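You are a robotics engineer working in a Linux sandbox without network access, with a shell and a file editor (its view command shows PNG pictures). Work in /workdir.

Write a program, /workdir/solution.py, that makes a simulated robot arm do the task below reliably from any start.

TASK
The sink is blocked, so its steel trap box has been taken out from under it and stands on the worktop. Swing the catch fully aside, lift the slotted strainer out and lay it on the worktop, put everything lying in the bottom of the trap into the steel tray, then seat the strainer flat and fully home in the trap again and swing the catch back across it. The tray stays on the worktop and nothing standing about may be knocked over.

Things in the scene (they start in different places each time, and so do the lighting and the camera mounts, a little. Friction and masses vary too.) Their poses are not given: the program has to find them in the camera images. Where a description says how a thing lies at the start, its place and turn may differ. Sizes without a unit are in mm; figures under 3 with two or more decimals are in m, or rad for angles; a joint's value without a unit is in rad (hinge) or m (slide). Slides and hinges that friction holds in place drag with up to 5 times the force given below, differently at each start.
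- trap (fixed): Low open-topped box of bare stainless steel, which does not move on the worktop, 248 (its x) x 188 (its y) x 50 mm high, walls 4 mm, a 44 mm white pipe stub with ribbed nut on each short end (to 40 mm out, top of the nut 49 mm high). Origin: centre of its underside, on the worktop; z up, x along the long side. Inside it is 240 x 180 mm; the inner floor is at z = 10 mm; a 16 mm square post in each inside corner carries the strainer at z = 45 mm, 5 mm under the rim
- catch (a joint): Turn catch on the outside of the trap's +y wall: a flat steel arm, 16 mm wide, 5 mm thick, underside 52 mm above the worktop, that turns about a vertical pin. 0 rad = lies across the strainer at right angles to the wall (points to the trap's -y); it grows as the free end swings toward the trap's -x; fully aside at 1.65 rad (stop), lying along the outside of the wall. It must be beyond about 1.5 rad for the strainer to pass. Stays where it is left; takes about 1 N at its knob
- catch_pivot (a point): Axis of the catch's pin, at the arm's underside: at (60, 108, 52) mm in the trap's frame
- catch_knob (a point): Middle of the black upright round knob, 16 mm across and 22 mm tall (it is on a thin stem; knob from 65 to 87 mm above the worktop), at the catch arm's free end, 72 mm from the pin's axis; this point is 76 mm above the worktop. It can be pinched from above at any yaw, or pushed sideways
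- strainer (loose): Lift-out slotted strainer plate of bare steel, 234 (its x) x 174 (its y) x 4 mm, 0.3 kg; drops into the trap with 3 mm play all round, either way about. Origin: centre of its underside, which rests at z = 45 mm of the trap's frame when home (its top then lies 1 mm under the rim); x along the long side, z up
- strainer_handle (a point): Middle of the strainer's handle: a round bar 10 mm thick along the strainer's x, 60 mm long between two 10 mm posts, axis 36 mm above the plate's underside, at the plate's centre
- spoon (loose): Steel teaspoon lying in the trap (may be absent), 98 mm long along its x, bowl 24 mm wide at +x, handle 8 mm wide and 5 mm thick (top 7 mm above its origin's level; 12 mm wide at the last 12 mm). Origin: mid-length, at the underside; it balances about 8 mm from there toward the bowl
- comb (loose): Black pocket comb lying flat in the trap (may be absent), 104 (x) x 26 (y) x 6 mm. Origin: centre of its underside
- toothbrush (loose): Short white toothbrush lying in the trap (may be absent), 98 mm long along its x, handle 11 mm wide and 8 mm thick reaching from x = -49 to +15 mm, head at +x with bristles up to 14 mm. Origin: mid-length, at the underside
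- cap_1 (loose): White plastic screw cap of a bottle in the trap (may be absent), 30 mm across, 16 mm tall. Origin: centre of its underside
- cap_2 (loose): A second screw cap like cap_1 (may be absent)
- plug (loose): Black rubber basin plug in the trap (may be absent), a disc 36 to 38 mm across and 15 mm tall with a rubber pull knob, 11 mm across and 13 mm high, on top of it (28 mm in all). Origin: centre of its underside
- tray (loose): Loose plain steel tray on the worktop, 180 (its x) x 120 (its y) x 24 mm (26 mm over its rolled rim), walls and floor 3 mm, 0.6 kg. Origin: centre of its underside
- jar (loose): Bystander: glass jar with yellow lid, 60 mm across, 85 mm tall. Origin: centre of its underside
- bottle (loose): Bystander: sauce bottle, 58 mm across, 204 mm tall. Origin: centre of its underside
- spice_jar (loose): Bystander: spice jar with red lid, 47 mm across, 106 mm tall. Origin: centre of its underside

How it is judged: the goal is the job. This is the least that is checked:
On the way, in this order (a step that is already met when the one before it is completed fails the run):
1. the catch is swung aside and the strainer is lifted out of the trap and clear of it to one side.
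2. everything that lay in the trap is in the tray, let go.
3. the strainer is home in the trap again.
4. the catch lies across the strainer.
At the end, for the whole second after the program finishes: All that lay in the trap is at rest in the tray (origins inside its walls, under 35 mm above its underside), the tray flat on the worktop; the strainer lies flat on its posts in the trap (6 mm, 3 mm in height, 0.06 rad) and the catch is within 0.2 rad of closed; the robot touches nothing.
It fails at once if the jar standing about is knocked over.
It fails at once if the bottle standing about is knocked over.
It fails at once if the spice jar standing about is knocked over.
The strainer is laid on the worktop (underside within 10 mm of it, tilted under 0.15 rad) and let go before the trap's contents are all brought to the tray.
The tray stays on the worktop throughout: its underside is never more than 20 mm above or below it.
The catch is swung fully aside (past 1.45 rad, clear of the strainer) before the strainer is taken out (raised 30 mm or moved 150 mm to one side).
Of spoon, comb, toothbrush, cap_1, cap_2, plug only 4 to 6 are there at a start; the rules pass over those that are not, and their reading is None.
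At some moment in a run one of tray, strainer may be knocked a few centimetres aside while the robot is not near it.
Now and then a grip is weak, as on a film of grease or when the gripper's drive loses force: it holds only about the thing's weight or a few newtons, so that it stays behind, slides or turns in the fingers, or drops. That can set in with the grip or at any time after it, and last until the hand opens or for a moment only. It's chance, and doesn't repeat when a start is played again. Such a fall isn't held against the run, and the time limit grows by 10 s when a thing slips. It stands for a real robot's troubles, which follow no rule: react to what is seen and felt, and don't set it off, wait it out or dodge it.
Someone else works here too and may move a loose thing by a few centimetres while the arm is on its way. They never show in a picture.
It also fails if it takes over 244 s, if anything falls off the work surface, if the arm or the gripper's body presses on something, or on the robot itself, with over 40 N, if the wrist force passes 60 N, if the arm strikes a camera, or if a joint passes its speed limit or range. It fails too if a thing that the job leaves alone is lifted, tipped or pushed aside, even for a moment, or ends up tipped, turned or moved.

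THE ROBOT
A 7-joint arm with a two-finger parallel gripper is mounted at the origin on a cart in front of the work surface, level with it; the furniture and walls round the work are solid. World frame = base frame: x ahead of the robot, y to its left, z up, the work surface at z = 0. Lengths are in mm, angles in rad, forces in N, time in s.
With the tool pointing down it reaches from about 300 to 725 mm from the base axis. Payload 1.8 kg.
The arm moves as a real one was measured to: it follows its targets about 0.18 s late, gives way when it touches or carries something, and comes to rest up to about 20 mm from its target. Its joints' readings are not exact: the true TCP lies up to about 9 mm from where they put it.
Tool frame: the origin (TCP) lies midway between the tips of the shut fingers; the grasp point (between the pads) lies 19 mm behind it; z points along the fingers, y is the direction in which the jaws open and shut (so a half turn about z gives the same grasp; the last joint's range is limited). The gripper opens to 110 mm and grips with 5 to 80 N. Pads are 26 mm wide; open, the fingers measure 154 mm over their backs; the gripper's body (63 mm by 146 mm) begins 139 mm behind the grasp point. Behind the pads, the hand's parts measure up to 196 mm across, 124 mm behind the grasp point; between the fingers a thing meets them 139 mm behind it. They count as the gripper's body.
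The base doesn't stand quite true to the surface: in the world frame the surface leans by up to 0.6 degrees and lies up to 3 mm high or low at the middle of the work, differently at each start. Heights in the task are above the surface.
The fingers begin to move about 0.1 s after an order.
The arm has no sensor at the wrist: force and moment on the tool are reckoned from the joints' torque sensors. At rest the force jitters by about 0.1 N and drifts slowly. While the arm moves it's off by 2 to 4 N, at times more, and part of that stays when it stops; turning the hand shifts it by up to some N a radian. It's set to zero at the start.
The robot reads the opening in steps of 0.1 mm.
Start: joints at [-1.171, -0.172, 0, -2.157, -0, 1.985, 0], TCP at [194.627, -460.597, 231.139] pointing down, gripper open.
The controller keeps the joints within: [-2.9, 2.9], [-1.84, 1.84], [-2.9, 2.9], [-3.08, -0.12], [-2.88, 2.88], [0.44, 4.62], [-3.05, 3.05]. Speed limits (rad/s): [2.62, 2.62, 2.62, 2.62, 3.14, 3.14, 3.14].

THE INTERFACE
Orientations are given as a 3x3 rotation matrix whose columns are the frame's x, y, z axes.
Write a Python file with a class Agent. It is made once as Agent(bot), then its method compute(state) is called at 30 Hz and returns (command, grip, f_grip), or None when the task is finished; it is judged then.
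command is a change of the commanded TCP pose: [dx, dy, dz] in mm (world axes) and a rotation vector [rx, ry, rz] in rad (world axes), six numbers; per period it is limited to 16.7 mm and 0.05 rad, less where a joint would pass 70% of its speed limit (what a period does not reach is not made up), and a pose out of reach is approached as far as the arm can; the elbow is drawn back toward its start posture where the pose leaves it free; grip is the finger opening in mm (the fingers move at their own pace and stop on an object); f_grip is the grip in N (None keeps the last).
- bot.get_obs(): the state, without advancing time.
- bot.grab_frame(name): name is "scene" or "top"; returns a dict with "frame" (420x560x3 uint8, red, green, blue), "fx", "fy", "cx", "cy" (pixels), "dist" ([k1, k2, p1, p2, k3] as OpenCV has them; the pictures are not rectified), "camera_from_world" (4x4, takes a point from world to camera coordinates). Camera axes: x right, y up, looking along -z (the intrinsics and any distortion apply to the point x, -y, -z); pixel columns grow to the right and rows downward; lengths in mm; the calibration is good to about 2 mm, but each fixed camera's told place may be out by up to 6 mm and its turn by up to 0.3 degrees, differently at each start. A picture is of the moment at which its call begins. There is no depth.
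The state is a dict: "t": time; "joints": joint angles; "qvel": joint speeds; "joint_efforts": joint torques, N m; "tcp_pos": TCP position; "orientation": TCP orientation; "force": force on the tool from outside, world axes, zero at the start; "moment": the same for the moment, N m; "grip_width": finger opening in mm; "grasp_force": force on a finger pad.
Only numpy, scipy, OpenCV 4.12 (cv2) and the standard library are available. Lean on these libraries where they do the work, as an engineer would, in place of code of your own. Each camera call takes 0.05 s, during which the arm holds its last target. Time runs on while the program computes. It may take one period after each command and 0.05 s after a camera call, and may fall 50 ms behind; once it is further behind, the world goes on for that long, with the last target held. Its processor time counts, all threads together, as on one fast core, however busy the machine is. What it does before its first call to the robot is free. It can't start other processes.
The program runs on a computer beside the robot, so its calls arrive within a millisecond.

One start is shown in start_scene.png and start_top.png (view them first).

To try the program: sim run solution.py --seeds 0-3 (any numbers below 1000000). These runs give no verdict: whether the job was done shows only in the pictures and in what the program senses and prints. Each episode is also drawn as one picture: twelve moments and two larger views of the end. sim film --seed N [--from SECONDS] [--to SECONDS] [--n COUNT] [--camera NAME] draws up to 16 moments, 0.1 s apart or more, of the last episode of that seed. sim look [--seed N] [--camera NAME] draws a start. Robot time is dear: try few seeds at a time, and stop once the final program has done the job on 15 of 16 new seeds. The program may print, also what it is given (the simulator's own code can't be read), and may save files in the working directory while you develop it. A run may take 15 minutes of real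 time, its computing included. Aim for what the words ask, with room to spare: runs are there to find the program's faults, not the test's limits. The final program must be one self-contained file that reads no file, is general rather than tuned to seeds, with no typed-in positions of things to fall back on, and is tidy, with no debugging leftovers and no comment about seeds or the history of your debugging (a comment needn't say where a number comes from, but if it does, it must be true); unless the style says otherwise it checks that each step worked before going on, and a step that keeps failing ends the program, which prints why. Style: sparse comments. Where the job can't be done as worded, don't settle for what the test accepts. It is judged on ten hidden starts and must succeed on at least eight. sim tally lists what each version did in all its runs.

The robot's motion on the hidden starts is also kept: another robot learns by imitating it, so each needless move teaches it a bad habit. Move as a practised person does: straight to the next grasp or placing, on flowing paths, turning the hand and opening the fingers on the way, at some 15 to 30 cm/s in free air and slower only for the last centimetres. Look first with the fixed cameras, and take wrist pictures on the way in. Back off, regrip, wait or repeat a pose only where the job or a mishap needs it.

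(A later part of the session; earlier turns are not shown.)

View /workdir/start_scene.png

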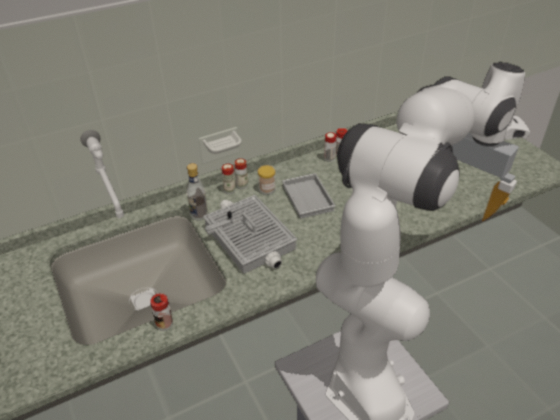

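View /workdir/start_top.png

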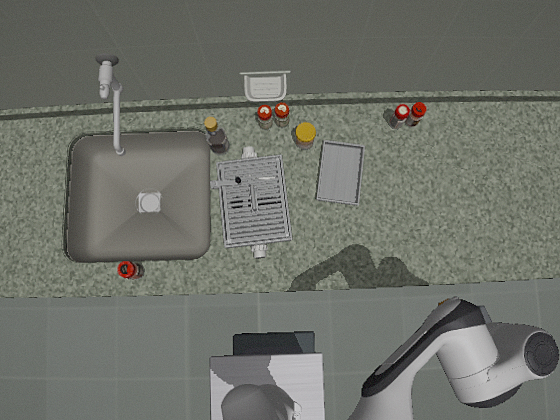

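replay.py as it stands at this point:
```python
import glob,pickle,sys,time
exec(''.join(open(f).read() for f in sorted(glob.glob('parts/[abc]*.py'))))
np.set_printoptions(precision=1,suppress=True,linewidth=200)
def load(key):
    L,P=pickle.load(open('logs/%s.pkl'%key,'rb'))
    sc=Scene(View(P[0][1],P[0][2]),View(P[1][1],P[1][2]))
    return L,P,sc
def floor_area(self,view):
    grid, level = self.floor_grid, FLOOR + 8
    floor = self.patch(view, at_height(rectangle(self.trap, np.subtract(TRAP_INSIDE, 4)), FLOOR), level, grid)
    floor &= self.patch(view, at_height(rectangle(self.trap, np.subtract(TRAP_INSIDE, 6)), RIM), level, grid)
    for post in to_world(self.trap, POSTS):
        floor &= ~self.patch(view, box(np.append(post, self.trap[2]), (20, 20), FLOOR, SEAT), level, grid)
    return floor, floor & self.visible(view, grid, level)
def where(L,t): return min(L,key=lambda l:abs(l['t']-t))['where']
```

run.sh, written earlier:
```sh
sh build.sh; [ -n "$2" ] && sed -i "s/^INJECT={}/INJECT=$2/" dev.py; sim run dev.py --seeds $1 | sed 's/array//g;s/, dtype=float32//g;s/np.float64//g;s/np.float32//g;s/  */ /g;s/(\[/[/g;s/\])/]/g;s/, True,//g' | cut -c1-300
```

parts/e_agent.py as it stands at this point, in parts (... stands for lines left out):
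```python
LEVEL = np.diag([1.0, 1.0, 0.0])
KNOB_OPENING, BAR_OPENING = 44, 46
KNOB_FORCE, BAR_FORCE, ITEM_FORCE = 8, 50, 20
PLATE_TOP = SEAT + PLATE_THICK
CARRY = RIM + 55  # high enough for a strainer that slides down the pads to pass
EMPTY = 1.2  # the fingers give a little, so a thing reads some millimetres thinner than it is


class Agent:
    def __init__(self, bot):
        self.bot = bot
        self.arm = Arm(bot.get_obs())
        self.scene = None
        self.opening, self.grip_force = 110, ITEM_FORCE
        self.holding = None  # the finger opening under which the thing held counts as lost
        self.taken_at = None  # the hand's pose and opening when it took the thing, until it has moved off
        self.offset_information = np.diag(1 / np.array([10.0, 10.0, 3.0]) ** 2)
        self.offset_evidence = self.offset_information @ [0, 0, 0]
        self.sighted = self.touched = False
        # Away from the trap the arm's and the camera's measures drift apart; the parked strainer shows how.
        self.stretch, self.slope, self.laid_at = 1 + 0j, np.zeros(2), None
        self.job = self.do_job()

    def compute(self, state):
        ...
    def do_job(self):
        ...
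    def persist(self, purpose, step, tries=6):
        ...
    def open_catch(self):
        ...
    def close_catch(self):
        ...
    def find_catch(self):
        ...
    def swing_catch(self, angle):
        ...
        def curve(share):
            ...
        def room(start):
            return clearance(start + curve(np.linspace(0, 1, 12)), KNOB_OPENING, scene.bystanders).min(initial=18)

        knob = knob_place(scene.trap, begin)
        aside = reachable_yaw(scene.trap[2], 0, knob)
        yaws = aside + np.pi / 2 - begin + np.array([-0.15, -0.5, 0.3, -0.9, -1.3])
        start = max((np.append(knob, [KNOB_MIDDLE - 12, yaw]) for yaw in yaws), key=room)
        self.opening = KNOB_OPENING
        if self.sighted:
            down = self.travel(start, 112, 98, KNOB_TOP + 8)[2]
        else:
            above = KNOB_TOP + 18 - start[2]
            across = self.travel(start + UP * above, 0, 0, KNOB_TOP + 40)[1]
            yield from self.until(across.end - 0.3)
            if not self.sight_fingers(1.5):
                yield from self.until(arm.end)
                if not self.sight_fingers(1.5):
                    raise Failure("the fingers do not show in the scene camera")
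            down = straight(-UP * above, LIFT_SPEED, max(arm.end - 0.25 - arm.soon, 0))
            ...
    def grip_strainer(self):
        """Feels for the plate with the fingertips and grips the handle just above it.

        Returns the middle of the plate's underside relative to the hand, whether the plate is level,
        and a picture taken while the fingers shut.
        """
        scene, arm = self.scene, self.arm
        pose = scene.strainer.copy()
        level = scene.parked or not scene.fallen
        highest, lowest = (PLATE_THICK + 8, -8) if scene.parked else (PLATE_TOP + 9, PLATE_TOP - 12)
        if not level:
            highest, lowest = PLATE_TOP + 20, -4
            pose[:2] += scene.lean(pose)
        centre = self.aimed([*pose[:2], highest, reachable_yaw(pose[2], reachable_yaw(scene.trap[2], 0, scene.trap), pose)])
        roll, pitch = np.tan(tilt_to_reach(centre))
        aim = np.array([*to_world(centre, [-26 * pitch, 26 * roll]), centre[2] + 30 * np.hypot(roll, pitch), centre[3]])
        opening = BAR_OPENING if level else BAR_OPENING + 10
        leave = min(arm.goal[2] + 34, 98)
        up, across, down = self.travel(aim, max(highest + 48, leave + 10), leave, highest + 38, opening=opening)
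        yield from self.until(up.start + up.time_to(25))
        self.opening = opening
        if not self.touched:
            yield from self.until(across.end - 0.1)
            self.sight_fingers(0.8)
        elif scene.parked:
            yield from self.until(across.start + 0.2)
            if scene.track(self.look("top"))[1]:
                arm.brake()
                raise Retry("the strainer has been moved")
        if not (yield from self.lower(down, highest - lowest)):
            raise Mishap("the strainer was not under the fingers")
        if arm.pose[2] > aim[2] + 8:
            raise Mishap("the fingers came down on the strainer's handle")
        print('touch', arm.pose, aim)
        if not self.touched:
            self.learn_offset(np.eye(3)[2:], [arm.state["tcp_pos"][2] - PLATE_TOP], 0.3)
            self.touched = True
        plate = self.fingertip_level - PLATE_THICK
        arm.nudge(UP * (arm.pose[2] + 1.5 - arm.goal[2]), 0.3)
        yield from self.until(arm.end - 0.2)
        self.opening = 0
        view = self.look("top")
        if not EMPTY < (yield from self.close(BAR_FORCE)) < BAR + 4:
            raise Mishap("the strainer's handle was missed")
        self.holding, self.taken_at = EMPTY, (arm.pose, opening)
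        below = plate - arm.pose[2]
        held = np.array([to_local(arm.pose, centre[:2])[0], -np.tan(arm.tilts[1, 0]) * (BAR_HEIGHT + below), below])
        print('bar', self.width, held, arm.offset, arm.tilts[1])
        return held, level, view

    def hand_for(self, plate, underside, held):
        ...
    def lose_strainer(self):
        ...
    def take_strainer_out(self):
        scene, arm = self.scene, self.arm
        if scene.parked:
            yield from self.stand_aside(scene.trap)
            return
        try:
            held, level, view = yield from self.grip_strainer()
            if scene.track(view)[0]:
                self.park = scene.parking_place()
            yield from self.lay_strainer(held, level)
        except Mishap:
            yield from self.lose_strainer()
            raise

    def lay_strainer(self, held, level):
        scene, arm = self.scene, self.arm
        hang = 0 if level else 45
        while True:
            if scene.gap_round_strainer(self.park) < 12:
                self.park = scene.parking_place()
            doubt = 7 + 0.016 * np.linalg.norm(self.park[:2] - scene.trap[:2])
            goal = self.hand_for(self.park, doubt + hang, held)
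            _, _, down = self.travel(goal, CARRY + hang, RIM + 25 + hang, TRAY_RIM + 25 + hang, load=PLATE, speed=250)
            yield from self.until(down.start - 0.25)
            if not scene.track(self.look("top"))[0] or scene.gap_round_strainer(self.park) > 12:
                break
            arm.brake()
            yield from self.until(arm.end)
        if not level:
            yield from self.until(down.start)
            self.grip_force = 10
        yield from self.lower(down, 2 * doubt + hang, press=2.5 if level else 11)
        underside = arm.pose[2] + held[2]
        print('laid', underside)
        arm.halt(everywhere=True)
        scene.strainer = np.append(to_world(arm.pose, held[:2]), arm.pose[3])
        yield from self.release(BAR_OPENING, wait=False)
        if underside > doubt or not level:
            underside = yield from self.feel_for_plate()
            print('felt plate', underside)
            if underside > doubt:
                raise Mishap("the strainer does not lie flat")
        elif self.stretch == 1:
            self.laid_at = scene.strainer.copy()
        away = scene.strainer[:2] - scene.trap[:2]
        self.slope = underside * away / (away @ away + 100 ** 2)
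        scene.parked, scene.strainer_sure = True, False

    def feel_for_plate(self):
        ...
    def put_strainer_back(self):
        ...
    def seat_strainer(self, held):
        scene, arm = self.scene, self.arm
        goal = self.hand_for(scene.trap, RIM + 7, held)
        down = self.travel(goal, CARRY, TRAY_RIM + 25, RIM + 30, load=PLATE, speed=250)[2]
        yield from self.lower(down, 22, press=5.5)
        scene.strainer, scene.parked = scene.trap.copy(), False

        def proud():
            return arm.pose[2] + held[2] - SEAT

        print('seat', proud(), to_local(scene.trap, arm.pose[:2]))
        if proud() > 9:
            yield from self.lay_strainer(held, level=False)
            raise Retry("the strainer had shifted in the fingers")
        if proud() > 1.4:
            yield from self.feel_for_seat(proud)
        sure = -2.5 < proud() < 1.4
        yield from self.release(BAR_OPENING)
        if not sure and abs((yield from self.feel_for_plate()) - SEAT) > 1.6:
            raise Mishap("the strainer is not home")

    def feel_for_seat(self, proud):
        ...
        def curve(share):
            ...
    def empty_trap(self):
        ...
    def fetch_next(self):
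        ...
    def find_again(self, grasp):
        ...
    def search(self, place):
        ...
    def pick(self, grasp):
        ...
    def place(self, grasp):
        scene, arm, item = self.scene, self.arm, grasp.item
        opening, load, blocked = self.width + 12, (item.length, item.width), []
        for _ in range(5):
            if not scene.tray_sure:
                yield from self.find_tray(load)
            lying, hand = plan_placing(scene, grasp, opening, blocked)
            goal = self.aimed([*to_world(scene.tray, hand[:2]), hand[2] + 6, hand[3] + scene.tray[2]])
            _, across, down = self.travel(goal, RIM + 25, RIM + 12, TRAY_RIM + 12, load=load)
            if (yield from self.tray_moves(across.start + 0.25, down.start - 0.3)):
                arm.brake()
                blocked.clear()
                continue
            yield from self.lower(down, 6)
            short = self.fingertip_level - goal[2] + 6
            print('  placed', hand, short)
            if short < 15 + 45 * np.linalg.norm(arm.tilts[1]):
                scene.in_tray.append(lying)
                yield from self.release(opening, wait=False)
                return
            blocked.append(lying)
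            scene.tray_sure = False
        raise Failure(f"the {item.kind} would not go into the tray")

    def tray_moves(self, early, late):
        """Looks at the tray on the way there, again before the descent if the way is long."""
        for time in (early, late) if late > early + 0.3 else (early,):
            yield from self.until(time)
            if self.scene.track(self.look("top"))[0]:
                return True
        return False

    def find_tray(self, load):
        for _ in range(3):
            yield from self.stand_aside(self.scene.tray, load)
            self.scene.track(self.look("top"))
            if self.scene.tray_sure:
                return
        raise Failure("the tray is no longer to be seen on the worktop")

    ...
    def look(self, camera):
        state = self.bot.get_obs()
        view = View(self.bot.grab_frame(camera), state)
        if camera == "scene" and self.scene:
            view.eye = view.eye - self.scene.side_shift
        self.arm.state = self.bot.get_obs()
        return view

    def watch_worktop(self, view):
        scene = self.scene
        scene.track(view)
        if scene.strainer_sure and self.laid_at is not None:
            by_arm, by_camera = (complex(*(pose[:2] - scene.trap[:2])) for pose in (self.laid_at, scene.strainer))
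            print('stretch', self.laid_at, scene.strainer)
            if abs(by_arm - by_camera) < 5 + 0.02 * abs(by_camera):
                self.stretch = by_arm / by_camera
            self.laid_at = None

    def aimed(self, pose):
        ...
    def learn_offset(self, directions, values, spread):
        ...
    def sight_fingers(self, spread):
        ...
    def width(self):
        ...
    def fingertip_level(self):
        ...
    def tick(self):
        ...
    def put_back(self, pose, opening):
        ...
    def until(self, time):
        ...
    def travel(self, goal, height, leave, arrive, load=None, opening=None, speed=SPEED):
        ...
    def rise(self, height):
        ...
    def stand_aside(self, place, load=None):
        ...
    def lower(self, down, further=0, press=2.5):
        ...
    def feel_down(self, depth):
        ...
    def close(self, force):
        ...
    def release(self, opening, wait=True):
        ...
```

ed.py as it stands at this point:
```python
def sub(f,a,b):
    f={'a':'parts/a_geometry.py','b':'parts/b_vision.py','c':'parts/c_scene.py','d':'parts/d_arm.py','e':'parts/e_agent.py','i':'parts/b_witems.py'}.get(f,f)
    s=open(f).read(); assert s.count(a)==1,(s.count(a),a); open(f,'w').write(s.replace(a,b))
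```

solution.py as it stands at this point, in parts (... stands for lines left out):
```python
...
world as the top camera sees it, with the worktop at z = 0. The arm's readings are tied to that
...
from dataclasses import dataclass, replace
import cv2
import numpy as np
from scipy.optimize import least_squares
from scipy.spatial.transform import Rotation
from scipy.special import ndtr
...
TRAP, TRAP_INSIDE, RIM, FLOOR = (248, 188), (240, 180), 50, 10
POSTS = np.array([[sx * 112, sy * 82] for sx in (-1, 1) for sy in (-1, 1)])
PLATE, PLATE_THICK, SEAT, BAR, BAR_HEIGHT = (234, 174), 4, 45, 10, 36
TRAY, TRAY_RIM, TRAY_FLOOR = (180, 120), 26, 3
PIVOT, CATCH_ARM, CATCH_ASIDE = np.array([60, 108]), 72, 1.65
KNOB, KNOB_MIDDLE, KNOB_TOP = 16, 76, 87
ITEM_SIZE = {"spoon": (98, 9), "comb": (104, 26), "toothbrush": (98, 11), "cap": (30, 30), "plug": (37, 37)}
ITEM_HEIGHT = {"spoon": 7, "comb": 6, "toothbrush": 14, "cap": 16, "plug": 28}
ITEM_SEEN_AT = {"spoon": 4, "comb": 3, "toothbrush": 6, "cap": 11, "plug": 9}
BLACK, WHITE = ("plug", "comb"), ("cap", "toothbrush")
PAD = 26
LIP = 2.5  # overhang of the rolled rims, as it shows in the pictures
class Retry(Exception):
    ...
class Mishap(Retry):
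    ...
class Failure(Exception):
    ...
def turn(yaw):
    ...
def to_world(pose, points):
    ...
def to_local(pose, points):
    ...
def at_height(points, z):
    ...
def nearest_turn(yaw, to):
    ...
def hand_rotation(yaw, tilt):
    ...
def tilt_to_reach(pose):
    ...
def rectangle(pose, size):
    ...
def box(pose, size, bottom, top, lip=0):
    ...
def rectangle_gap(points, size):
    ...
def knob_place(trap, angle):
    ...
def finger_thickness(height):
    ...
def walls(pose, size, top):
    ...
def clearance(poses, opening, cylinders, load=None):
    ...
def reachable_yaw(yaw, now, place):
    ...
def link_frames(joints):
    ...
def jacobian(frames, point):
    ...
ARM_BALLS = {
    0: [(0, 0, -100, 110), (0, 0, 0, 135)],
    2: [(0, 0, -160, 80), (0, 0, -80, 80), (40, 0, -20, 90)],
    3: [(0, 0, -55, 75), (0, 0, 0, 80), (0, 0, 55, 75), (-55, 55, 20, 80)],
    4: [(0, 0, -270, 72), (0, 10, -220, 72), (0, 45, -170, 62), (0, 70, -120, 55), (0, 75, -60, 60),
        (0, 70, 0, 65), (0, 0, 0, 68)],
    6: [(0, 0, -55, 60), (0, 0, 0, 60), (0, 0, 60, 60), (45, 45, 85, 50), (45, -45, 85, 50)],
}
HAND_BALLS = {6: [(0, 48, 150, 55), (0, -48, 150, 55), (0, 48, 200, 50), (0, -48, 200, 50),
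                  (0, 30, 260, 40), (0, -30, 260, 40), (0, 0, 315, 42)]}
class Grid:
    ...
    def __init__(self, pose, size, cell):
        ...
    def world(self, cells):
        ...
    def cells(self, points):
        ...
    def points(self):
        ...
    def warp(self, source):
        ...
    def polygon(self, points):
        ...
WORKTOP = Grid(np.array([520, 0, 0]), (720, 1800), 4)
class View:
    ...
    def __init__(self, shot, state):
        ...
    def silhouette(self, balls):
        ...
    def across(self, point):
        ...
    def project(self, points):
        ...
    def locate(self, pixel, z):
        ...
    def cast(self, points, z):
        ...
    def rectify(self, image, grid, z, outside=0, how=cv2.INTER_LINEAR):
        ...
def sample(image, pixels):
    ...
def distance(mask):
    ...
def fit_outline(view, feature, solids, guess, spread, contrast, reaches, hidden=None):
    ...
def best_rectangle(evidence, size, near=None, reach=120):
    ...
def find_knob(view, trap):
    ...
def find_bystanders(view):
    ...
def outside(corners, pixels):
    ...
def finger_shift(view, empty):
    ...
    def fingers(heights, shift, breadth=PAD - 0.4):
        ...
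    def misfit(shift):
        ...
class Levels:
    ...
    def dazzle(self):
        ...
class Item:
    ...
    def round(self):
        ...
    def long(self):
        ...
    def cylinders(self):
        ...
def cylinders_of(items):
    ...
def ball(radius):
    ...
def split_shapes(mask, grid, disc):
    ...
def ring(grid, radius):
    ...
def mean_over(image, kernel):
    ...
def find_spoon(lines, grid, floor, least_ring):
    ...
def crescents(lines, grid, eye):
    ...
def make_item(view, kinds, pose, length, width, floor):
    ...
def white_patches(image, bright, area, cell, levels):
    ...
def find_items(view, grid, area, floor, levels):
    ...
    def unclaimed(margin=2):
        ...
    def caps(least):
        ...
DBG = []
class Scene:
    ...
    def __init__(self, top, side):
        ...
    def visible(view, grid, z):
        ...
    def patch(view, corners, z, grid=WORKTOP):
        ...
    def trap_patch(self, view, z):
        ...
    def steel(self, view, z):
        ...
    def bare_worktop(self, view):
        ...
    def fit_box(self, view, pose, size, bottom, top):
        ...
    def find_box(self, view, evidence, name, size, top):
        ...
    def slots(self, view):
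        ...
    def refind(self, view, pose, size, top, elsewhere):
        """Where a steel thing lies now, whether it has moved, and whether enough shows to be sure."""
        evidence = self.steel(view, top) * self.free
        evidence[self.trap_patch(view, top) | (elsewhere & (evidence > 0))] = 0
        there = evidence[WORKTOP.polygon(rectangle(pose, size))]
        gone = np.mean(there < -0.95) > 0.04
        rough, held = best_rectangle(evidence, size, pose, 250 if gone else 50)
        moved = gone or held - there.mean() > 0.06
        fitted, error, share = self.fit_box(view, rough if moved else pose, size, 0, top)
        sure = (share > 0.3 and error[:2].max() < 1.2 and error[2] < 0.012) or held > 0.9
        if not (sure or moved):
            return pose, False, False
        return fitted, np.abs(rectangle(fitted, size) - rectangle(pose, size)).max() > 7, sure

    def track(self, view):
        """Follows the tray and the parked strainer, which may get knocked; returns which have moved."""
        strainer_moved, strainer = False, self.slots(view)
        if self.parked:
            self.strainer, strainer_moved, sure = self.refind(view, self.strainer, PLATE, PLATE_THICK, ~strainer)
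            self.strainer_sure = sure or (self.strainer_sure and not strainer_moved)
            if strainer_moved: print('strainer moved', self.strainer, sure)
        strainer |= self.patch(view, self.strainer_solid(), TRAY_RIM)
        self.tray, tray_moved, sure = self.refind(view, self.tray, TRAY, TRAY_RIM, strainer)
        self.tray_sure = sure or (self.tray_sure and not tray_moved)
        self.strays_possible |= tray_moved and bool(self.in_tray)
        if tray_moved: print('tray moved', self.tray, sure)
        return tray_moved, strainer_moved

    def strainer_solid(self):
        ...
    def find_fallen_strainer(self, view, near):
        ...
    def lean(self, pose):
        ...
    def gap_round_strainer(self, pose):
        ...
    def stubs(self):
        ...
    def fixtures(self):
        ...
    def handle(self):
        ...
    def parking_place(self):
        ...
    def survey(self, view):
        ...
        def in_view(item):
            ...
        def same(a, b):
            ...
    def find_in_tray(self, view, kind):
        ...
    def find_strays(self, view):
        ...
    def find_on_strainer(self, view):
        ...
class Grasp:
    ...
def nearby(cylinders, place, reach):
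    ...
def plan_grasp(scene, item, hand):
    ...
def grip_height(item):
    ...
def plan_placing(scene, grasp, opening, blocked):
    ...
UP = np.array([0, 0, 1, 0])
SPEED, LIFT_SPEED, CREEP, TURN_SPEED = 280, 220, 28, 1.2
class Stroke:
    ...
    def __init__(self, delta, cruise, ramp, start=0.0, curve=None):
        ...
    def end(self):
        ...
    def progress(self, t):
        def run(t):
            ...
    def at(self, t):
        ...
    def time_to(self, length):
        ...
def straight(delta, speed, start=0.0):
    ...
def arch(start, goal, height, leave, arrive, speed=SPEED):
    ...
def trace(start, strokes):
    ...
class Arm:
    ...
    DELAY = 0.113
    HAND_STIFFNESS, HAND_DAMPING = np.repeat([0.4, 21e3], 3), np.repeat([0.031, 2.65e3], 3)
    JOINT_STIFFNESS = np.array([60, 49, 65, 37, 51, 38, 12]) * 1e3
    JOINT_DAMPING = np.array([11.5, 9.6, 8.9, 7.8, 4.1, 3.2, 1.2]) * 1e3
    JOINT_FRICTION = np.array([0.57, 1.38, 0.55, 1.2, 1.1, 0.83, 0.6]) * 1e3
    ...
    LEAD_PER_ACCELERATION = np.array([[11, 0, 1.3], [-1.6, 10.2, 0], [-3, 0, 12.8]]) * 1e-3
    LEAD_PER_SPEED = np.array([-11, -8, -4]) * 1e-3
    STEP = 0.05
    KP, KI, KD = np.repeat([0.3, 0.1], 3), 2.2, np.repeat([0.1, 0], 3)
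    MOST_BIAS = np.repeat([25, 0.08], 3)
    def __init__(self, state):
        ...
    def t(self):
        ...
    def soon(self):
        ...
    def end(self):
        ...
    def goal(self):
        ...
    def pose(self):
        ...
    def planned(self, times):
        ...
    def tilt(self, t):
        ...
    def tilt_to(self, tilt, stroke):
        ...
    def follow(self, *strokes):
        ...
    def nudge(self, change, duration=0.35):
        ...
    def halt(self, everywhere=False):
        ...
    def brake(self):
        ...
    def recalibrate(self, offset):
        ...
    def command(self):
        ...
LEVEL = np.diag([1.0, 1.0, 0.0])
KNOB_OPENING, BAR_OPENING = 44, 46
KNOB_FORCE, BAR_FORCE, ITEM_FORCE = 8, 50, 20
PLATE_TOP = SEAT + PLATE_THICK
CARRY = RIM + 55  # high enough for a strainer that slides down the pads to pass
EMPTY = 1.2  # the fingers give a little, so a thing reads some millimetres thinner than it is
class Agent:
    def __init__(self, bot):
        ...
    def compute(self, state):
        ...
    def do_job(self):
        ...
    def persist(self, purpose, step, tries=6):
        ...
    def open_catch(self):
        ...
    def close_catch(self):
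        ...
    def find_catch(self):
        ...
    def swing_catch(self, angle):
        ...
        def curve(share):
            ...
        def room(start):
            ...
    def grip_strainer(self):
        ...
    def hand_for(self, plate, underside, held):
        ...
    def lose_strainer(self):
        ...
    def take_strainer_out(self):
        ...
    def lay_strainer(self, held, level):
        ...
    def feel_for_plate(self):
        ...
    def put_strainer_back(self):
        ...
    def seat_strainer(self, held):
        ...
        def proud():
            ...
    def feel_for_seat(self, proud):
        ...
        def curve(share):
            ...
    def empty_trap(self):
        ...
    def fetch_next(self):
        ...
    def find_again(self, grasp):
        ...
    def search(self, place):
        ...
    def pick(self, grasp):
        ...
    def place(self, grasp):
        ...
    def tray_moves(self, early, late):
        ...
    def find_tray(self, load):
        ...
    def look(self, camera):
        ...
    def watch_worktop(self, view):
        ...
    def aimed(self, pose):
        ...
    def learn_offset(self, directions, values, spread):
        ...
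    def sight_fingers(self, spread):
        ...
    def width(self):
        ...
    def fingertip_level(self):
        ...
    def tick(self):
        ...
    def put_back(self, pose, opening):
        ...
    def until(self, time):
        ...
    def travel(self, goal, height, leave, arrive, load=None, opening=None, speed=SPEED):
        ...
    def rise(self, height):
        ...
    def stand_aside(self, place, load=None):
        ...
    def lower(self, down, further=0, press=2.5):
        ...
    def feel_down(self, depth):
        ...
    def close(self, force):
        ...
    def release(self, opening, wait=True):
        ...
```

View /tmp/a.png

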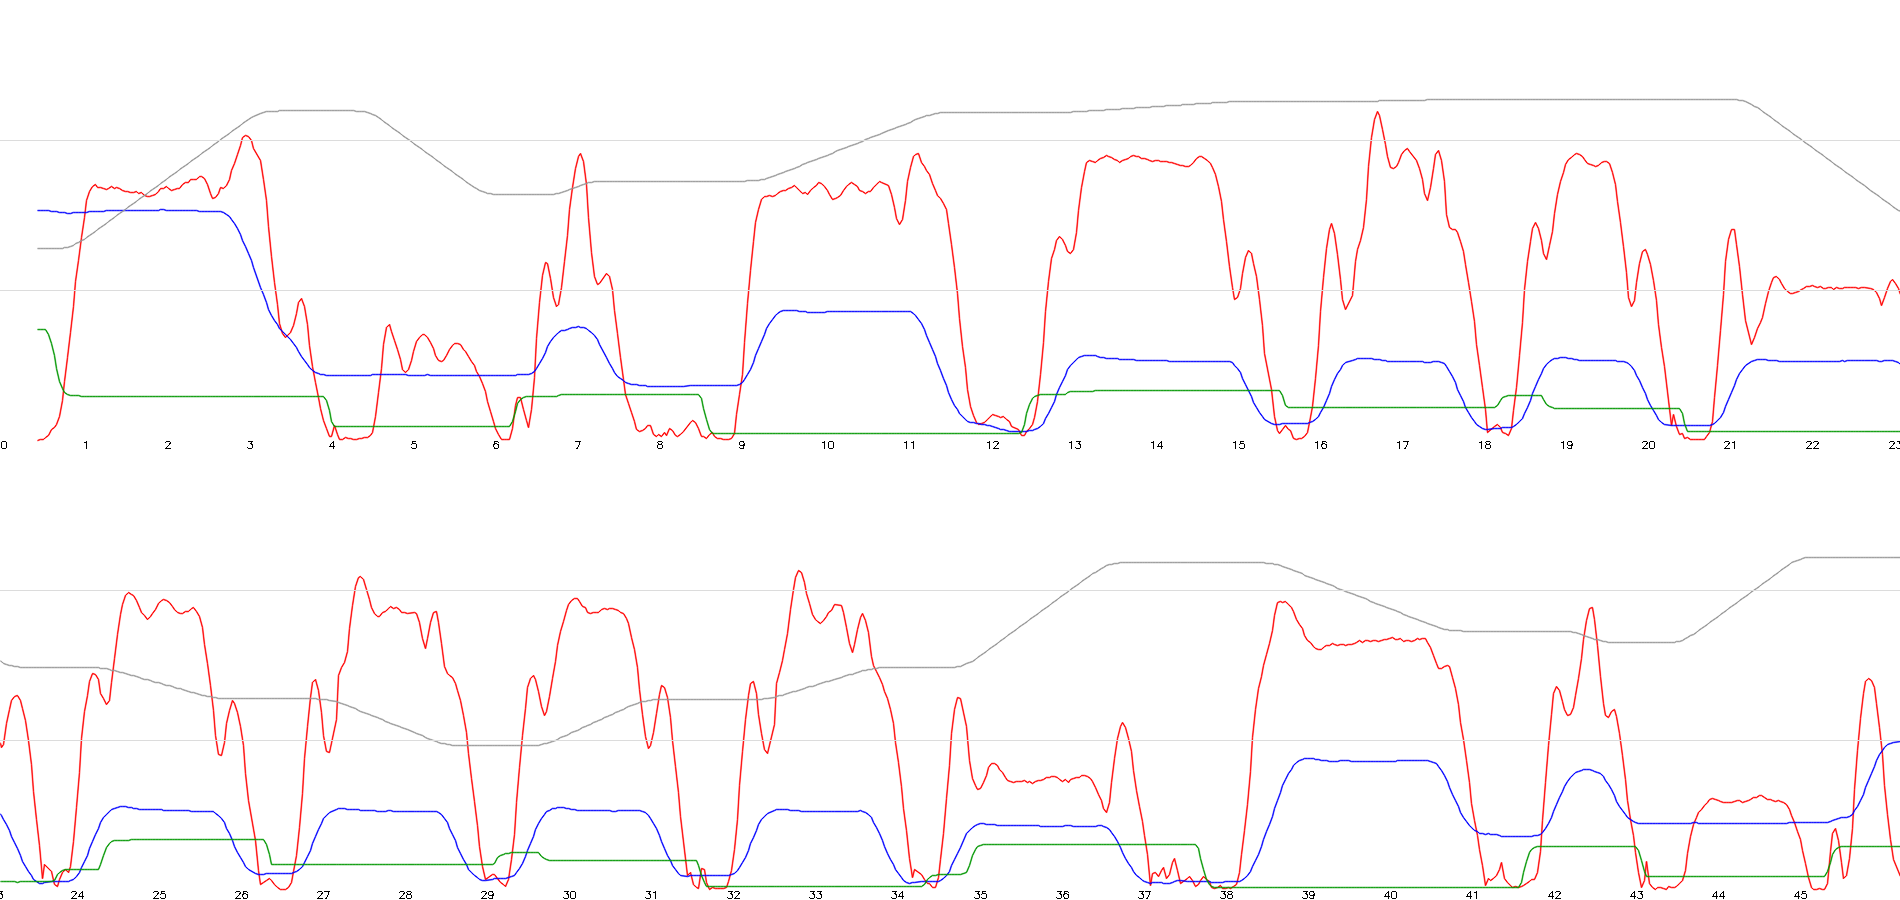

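```bash
cd /workdir; cat > t16.py <<'E'
from replay import *
import os
for f in sorted(glob.glob('logs/*.pkl'),key=os.path.getmtime)[-int(sys.argv[1]):]:
    L,P,sc=load(f[5:11]); B=sc.bystanders; last={}
    for n,d,o in P[2:]:
        if n!='top': continue
        v=View(d,o); v.hidden=cv2.dilate(v.hidden,ball(2)); C=find_bystanders(v)
        for i,b in enumerate(B):
            if len(C) and not sample(cv2.dilate(v.hidden,ball(14)),v.project(np.array([b[0],b[1],b[3]]))[None]).any():
                last[i]=(round(o['t']),round(float(np.linalg.norm(C[:,:2]-b[:2],axis=1).min()),1))
    poses=np.array([np.append(l['tcp_pos']-l['offset'][:3],l['ref'][3]) for l in L])
    gap=min(clearance(p,l['grip_width'],B,PLATE if (l['op']==0 and ('lay_' in l['where'] or 'seat_' in l['where'])) else None).min() for p,l in zip(poses,L))
    print(f[5:11],'least gap %.0f'%gap,len(B),sorted(last.values(),key=lambda x:-x[1])[:3])
E
python t16.py 17; python - <<'E'
from ed import sub
sub('e','''                yield from self.until(arm.end)
                if not self.sight_fingers(1.5):
                    raise Failure("the fingers do not show in the scene camera")
''','''                self.travel(start + [0, 0, above + 25, -1.3], 0, 0, 0)
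                yield from self.until(arm.end)
                if not self.sight_fingers(1.5):
                    raise Failure("the fingers do not show in the scene camera")
                raise Retry("the fingers had to be turned to the camera")
''')
sub('e','''        if proud() > 9:
            yield from self.lay_strainer(held, level=False)
            raise Retry("the strainer had shifted in the fingers")
        if proud() > 1.4:
            yield from self.feel_for_seat(proud)
''','''        if 1.4 < proud() < 9:
            yield from self.feel_for_seat(proud)
        if proud() > 3:
            yield from self.lay_strainer(held, level=False)
            raise Retry("the strainer had shifted in the fingers")
''')
sub('e','elif self.stretch == 1:','else:')
sub('e','= 1 + 0j, np.zeros(2), None','= USUAL_STRETCH, np.zeros(2), None')
sub('e','PLATE_TOP = SEAT + PLATE_THICK\n','PLATE_TOP = SEAT + PLATE_THICK\nUSUAL_STRETCH = 1.008 - 0.011j\n')
sub('e','''            yield from self.until(across.start + 0.2)
            if scene.track(self.look("top"))[1]:
                arm.brake()
                raise Retry("the strainer has been moved")''','''            if "strainer" in (yield from self.watch_on_the_way(across, down, "strainer")):
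                raise Retry("the strainer has been moved")''')
sub('e','''            if (yield from self.tray_moves(across.start + 0.25, down.start - 0.3)):
                arm.brake()
''','''            if "tray" in (yield from self.watch_on_the_way(across, down, "tray")):
''')
sub('e','"strainer" in (yield from self.watch_on_the_way(across, down, "strainer"))','(yield from self.moves_meanwhile("strainer", across, down))')
sub('e','"tray" in (yield from self.watch_on_the_way(across, down, "tray"))','(yield from self.moves_meanwhile("tray", across, down))')
s=open('parts/e_agent.py').read()
a=s.index('    def tray_moves'); b=s.index('    def find_tray')
s=s[:a]+s[b:]
s=s.replace('''    def watch_worktop(self, view):''','''    def moves_meanwhile(self, name, across, down):
        """Looks at a thing on the way to it, twice if the way is long, and stops if it has moved."""
        early, late = across.start + 0.25, down.start - 0.3
        for time in (early, late) if late > early + 0.3 else (early,):
            yield from self.until(time)
            if name in self.scene.track(self.look("top")):
                self.arm.brake()
                return True
        return False

    def watch_worktop(self, view):''')
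s=s.replace('if scene.track(view)[0]:','if "tray" in scene.track(view):').replace('if not scene.track(self.look("top"))[0] or','if "tray" not in scene.track(self.look("top")) or')
open('parts/e_agent.py','w').write(s)
sub('c','return tray_moved, strainer_moved','return ["tray"] * tray_moved + ["strainer"] * strainer_moved')
sub('c','return fitted, np.abs(rectangle(fitted, size) - rectangle(pose, size)).max() > 7, sure','return fitted, bool(np.abs(rectangle(fitted, size) - rectangle(pose, size)).max() > 7), sure')
E
sh run.sh 37,38,39,40 | grep -v '^ width\|^ grasp'
```

```text
197806 least gap 24 8 [(36, 0.5), (36, 0.0), (36, 0.0)]
189518 least gap 26 8 [(67, 1.6), (67, 0.3), (67, 0.0)]
190789 least gap 25 8 [(33, 1.6), (33, 0.0), (33, 0.0)]
198313 least gap 29 8 [(54, 2.1), (54, 1.4), (54, 1.4)]
195273 least gap 55 8 [(38, 0.6), (38, 0.6), (38, 0.0)]
189697 least gap 24 8 [(46, 1.2), (46, 0.6), (46, 0.5)]
192665 least gap 55 8 [(36, 2.0), (36, 1.5), (36, 1.1)]
195658 least gap 23 8 [(56, 2.8), (56, 2.8), (56, 1.4)]
194932 least gap 32 8 [(59, 1.0), (59, 0.2), (59, 0.2)]
188634 least gap 44 8 [(65, 1.5), (65, 1.0), (65, 0.0)]
192418 least gap 42 8 [(58, 0.6), (58, 0.6), (58, 0.0)]
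190071 least gap 5 8 [(63, 3.0), (63, 1.3), (63, 1.1)]
190605 least gap 38 8 [(95, 0.0), (95, 0.0), (95, 0.0)]
192749 least gap 31 8 [(38, 1.0), (38, 0.4), (38, 0.4)]
191631 least gap 56 8 [(37, 1.4), (37, 0.0), (37, 0.0)]
195037 least gap 33 8 [(39, 2.4), (39, 1.5), (39, 1.4)]
199849 least gap 23 8 [(52, 1.4), (52, 1.4), (52, 1.4)]
seed 37: ran (83.35 s, 0.27 s of it while the program computed)
 peaks (forces smoothed over 0.04 s; joint_speed as a share of its limit): {'wrist_N': 46.39, 'joint_speed': 0.55}
 printed:
 knob 13.818 [-13.89 113.45] 1.6444215961216626 [ -1.11 -11.44 0.47 0. ]
 touch [ 517.54 -133.12 51.89 0.08] [ 517.64 -132.29 58. 0.08]
 bar 6.063000000000001 [-1.78 -0. -5.12] [-0.98 -9.57 2.96 0. ] [0. 0.]
 laid 6.095797285313758
 items 11.25 [('plug', 37, 37 [-3., 49.]), ('comb', 104, 26 [ -6., -30.]), ('cap', 30, 30 [64., 50.]), ('cap', 30, 30 [-65., 50.]), ('toothbrush', 98, 11 [-75., -29.]), ('spoon', 98, 9 [ 72., -38.])] [('spoon', [0.98, 2.27])] True 0.89
 down [-1.21 -0.04 0.09 0. ]
 strainer moved [ 464.73 -589.34 -0.12] True
 stretch [ 456.67 -585.71 -0.11] [ 464.73 -589.34 -0.12]
 placed [50. 0. 8.5 -2.75] -2.27374218873074
 items 16.4833 [('comb', 104, 26 [ -6., -30.]), ('toothbrush', 98, 11 [-75., -29.]), ('spoon', 98, 9 [ 72., -38.]), ('cap', 30, 30 [-65., 50.]), ('cap', 30, 30 [64., 50.])] [('spoon', [0.99, 1.76])] True 0.89
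 down [-1.47 0.53 0.28 0. ]
 placed [ 50. -36. 8.5 -1.57] -1.9337233679377874
 items 21.0167 [('comb', 104, 26 [ -6., -30.]), ('toothbrush', 98, 11 [-75., -29.]), ('spoon', 98, 9 [ 72., -38.]), ('cap', 30, 30 [64., 50.])] [('spoon', [1. , 1.52])] True 0.89
 down [-2.32 0.32 -1.07 -0.01]
 placed [50. 36. 8.5 -1.57] -1.9327202441496745
 items 25.65 [('comb', 104, 26 [ -6., -30.]), ('toothbrush', 98, 11 [-75., -29.]), ('spoon', 98, 9 [ 72., -38.])] [('spoon', [1. , 2.21])] True 0.89
 down [-0.86 1.26 -0.14 -0.01]
 placed [-29. 31. 4.5 0. ] -0.2901748579197987
 items 30.25 [('comb', 104, 26 [ -6., -30.]), ('toothbrush', 98, 11 [-75., -29.])] [] True 0.89
 down [-0.82 0.76 -1.07 -0. ]
 placed [-24. -31. 4.5 0. ] -0.9340773826973239
 items 34.6833 [('comb', 104, 26 [ -6., -30.])] [] True 0.89
 down [-0.91 -0.04 -0.86 0. ]
 placed [-24. 0. 4.5 0. ] -0.9102201309477538
 items 38.95 [] [] True 0.89
 touch [ 457.04 -585.1 10.15 -0.12] [ 456.71 -585.68 17.85 -0.12]
 bar 6.063000000000001 [ 0.42 -0. -4.56] [-0.98 -9.57 2.96 0. ] [0. 0.]
 seat 2.605440835947725 [-0.28 -1.01]
 felt 2.605440835947725 2.781807748353131 [-4.16 -1.14]
 strainer moved [ 509.52 -123.53 0.08] True
 fallen [ 517.64 -132.29 0.08] [ 509.52 -123.53 0.08] True
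 51.9 s, while trying to seat the strainer: the strainer is not home
 fallen [ 509.51 -123.45 0.08] [ 505.54 -114.05 0.2 ] False
 56.0 s, while trying to seat the strainer: the fingers came down on the strainer's handle
 touch [ 506.47 -113.48 51.59 0.2 ] [ 505.95 -113.94 68.79 0.2 ]
 bar 6.345000000000001 [ 0.2 -0. -7.77] [-0.98 -9.57 2.96 0. ] [0. 0.]
 laid 3.096196605583927
 felt plate 6.274732503192801
 strainer moved [ 471.64 -595.8 -0.11] True
 touch [ 462.38 -592.88 10.79 -0.11] [ 463.42 -592.26 18.07 -0.11]
 bar 6.063000000000001 [-1.21 -0. -5.27] [-0.98 -9.57 2.96 0. ] [0. 0.]
 seat 3.053184036071059 [-0.66 -0.94]
 felt 3.053184036071059 0.5183538349386012 [-0.35 5.47]
 knob 13.818 [61.27 34.65] -0.01737218774627763 [-0.98 -9.57 2.96 0. ]
 log 193741
seed 38: ran (50.05 s, 0.43 s of it while the program computed)
 peaks (forces smoothed over 0.04 s; joint_speed as a share of its limit): {'wrist_N': 12.99, 'joint_speed': 0.53}; upsets: ['tray was moved 34 mm at 9.5 s']
 printed:
 knob 13.818 [-12.55 113.33] 1.6441272016900297 [-0.72 -8.67 0.32 0. ]
 touch [525.01 -24.32 51.66 0.05] [524.82 -23.35 58. 0.05]
 bar 6.063000000000001 [-1.71 -0. -5.45] [-1.06 -6.62 2.66 0. ] [0. 0.]
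 laid 1.3677731658833263
 items 10.525 [('plug', 37, 37 [-66., 51.]), ('plug', 37, 37, False, [-70., 5.]), ('cap', 30, 30 [65., 53.]), ('spoon', 98, 9 [ 70., -35.]), ('toothbrush', 61, 17, False, [ 2., -10.])] [('spoon', [0.97, 1.95]), ('cap', [0.59]), ('cap', [0.16])] False 0.92
 down [-1.85 -0.35 -0.18 0. ]
 tray moved [ 542.63 -468.14 1.55] True
 stretch [ 485.82 -233.38 0.05] [ 487.01 -231.98 0.04]
 placed [50. 0. 8.5 -2.75] 0.0787810675465721
 items 15.6167 [('comb', 104, 26 [-72., -33.]), ('cap', 30, 30 [65., 54.]), ('toothbrush', 98, 11 [ 2., -32.]), ('spoon', 98, 9 [ 69., -35.])] [('spoon', [0.97, 1.98]), ('cap', [0.13]), ('cap', [0.13])] True 0.92
 down [-0.52 0.3 0.41 0. ]
 placed [-19. -31. 4.5 -3.14] 1.792471437814367
 items 21.1333 [('comb', 104, 26 [-72., -33.]), ('cap', 30, 30 [66., 53.]), ('toothbrush', 98, 11 [ 2., -32.])] [('cap', [0.16]), ('cap', [0.16])] True 0.92
 down [-1.63 -1.09 -1.51 -0. ]
 placed [50. 36. 8.5 -1.57] -0.7644318179827767
 items 27.2333 [('comb', 104, 26 [-72., -33.]), ('toothbrush', 98, 11 [ 2., -32.])] [('cap', [0.12]), ('cap', [0.12])] True 0.92
 down [-1.41 -0.02 -0.25 0.01]
 placed [-24. 31. 4.5 -3.14] 1.4316916310100751
 items 32.7333 [('comb', 104, 26 [-72., -33.])] [('cap', [0.13]), ('cap', [0.13])] True 0.92
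 down [-0.79 -0.52 -1.74 -0. ]
 placed [-24. 0. 4.5 -3.14] 1.3205061669714961
 items 38.4667 [] [('cap', [0.13]), ('cap', [0.13])] True 0.92
 touch [ 485.94 -232.42 4.96 0.04] [ 485.91 -233.49 13.11 0.04]
 bar 2.9610000000000003 [ 0.23 -0. -4.94] [-1.06 -6.62 2.66 0. ] [0. 0.]
 seat -0.5419028663732703 [0.92 0.15]
 knob 13.536000000000001 [61.19 31.79] -0.0156410143605951 [-1.06 -6.62 2.66 0. ]
 log 195696
seed 39: ran (53.38 s, 0.23 s of it while the program computed)
 peaks (forces smoothed over 0.04 s; joint_speed as a share of its limit): {'wrist_N': 16.29, 'joint_speed': 0.57}
 printed:
 knob 13.818 [-19.42 113.72] 1.6427366658162292 [ 7.28 -5.14 0.97 0. ]
 touch [595.97 -69.07 53.65 -0.08] [596.3 -68.37 58. -0.08]
 bar 6.063000000000001 [-0.86 -0. -6.02] [ 3.95 -2.22 5.4 0. ] [0. 0.]
 laid -3.2286483091373457
 items 11.8417 [('plug', 37, 37 [ 2., 53.]), ('comb', 104, 26 [ -6., -32.]), ('cap', 30, 30 [-68., 50.]), ('cap', 30, 30 [65., 52.]), ('spoon', 98, 9 [ 75., -32.]), ('toothbrush', 98, 11 [-69., -29.])] [('spoon', [0.98, 2.18]), ('cap', [0.64]), ('cap', [0.18])] True 0.96
 down [-1.7 -0.51 -1.59 0.01]
 stretch [ 486.61 -531.55 -0.07] [ 490.73 -528.55 -0.08]
 placed [-50. 0. 8.5 -3.53] -1.9772040952493688
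 items 17.4417 [('comb', 104, 26 [ -6., -32.]), ('toothbrush', 98, 11 [-69., -29.]), ('cap', 30, 30 [-68., 50.]), ('cap', 30, 30 [66., 52.]), ('spoon', 98, 9 [ 75., -32.])] [('spoon', [0.98, 2.15]), ('cap', [0.6]), ('cap', [0.18])] True 0.96
 down [-1.7 -0.36 -0.2 0. ]
 placed [-50. -36. 8.5 -4.71] -2.18571354866663
 items 22.1083 [('comb', 104, 26 [ -6., -32.]), ('spoon', 98, 9 [ 75., -32.]), ('cap', 30, 30 [66., 52.]), ('cap', 30, 30 [-60., 9.])] [('spoon', [0.98, 2.11]), ('cap', [0.57]), ('cap', [0.57])] True 0.96
 down [1.87 0.43 0.49 0. ]
 placed [ 9. -31. 4.5 -3.14] -0.5608576435111372
 items 27.475 [('comb', 104, 26 [ -6., -32.]), ('cap', 30, 30 [-60., 9.]), ('cap', 30, 30 [66., 52.])] [('spoon', [0.55, 1.06]), ('cap', [0.59]), ('cap', [0.17])] True 0.96
 down [-1.98 -0.53 1.26 -0. ]
 placed [-50. 36. 8.5 -4.71] 0.7757819167172793
 items 32.0417 [('comb', 104, 26 [ -5., -32.]), ('cap', 30, 30 [66., 52.])] [('cap', [0.18]), ('cap', [0.18])] True 0.96
 down [ 0.53 0.79 -0.93 0. ]
 placed [-56. -36. 8.5 -4.71] 10.3403192239415
 items 36.8083 [('comb', 104, 26 [ -5., -32.])] [('cap', [0.25]), ('cap', [0.25])] True 0.96
 down [-0.1 0.9 -0.28 0. ]
 placed [24. 0. 4.5 -3.14] -1.6136198455641848
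 items 41.3417 [] [('cap', [0.2]), ('cap', [0.2])] True 0.96
 touch [ 484.89 -531.82 0.31 -0.08] [ 486.73 -531.62 8.93 -0.08]
 bar 6.063000000000001 [ 0.09 -0. -5.09] [ 3.95 -2.22 5.4 0. ] [0. 0.]
 seat -0.41722014016364994 [ 1.51 -0.29]
 knob 13.959000000000001 [59.99 35.78] 0.00017479322739904436 [ 3.95 -2.22 5.4 0. ]
 log 191627
seed 40: ran (45.15 s, 0.23 s of it while the program computed)
 peaks (forces smoothed over 0.04 s; joint_speed as a share of its limit): {'wrist_N': 14.19, 'joint_speed': 0.52}; upsets: ['strainer knocked at 18.0 s']
 printed:
 knob 13.818 [-13.26 114.41] 1.6580068193637576 [16.72 5.42 1.46 0. ]
 touch [539.83 73.2 52.23 -0.18] [540.66 71.97 58. -0.18]
 bar 6.063000000000001 [-2.63 -0. -5.21] [16.5 5.72 4.46 0. ] [0. 0.]
 laid 1.0416099647976766
 items 10.825 [('plug', 37, 37, False, [-2., 1.]), ('cap', 30, 30 [-66., 51.]), ('cap', 30, 30 [-0., 50.])] [] False 0.9
 down [-1.79 -0.05 -1.15 -0.01]
 stretch [ 500.7 -142.72 -0.18] [ 505.44 -140.79 -0.19]
 placed [50. 0. 8.5 -0.39] -1.8472177659263913
 items 15.9917 [('comb', 104, 26 [ -6., -34.]), ('cap', 30, 30 [-66., 51.]), ('toothbrush', 98, 11 [-67., -33.])] [] True 0.9
 down [-0.88 -0.86 -0.17 -0. ]
 strainer moved [ 534.12 -192.07 -0.17] True
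 placed [-24. -31. 4.5 0. ] 1.0425983912971946
 items 21.725 [('comb', 104, 26 [ -6., -34.]), ('cap', 30, 30 [-67., 52.])] [] True 0.9
 down [-0.42 -1.72 0.05 -0. ]
 placed [50. 36. 8.5 -1.57] -0.6862632087476932
 items 27.9583 [('comb', 104, 26 [ -6., -34.])] [] True 0.9
 down [-1.48 -0.59 -0.56 -0. ]
 placed [-24. 0. 4.5 0. ] -0.11749392058551589
 items 33.4583 [] [] True 0.9
 touch [ 528.13 -196.71 4.95 -0.17] [ 528.9 -195.28 13.03 -0.17]
 bar 6.063000000000001 [-0.4 -0. -5.06] [16.5 5.72 4.46 0. ] [0. 0.]
 seat -0.33635682234773867 [-1.1 -0.51]
 knob 13.959000000000001 [59.69 35.62] 0.004226461866054695 [16.5 5.72 4.46 0. ]
 log 196630
seed 37 drawn, picture: /workdir/pics/film_64_37.png
seed 38 drawn, picture: /workdir/pics/film_64_38.png
seed 39 drawn, picture: /workdir/pics/film_64_39.png
seed 40 drawn, picture: /workdir/pics/film_64_40.png
4 run
```

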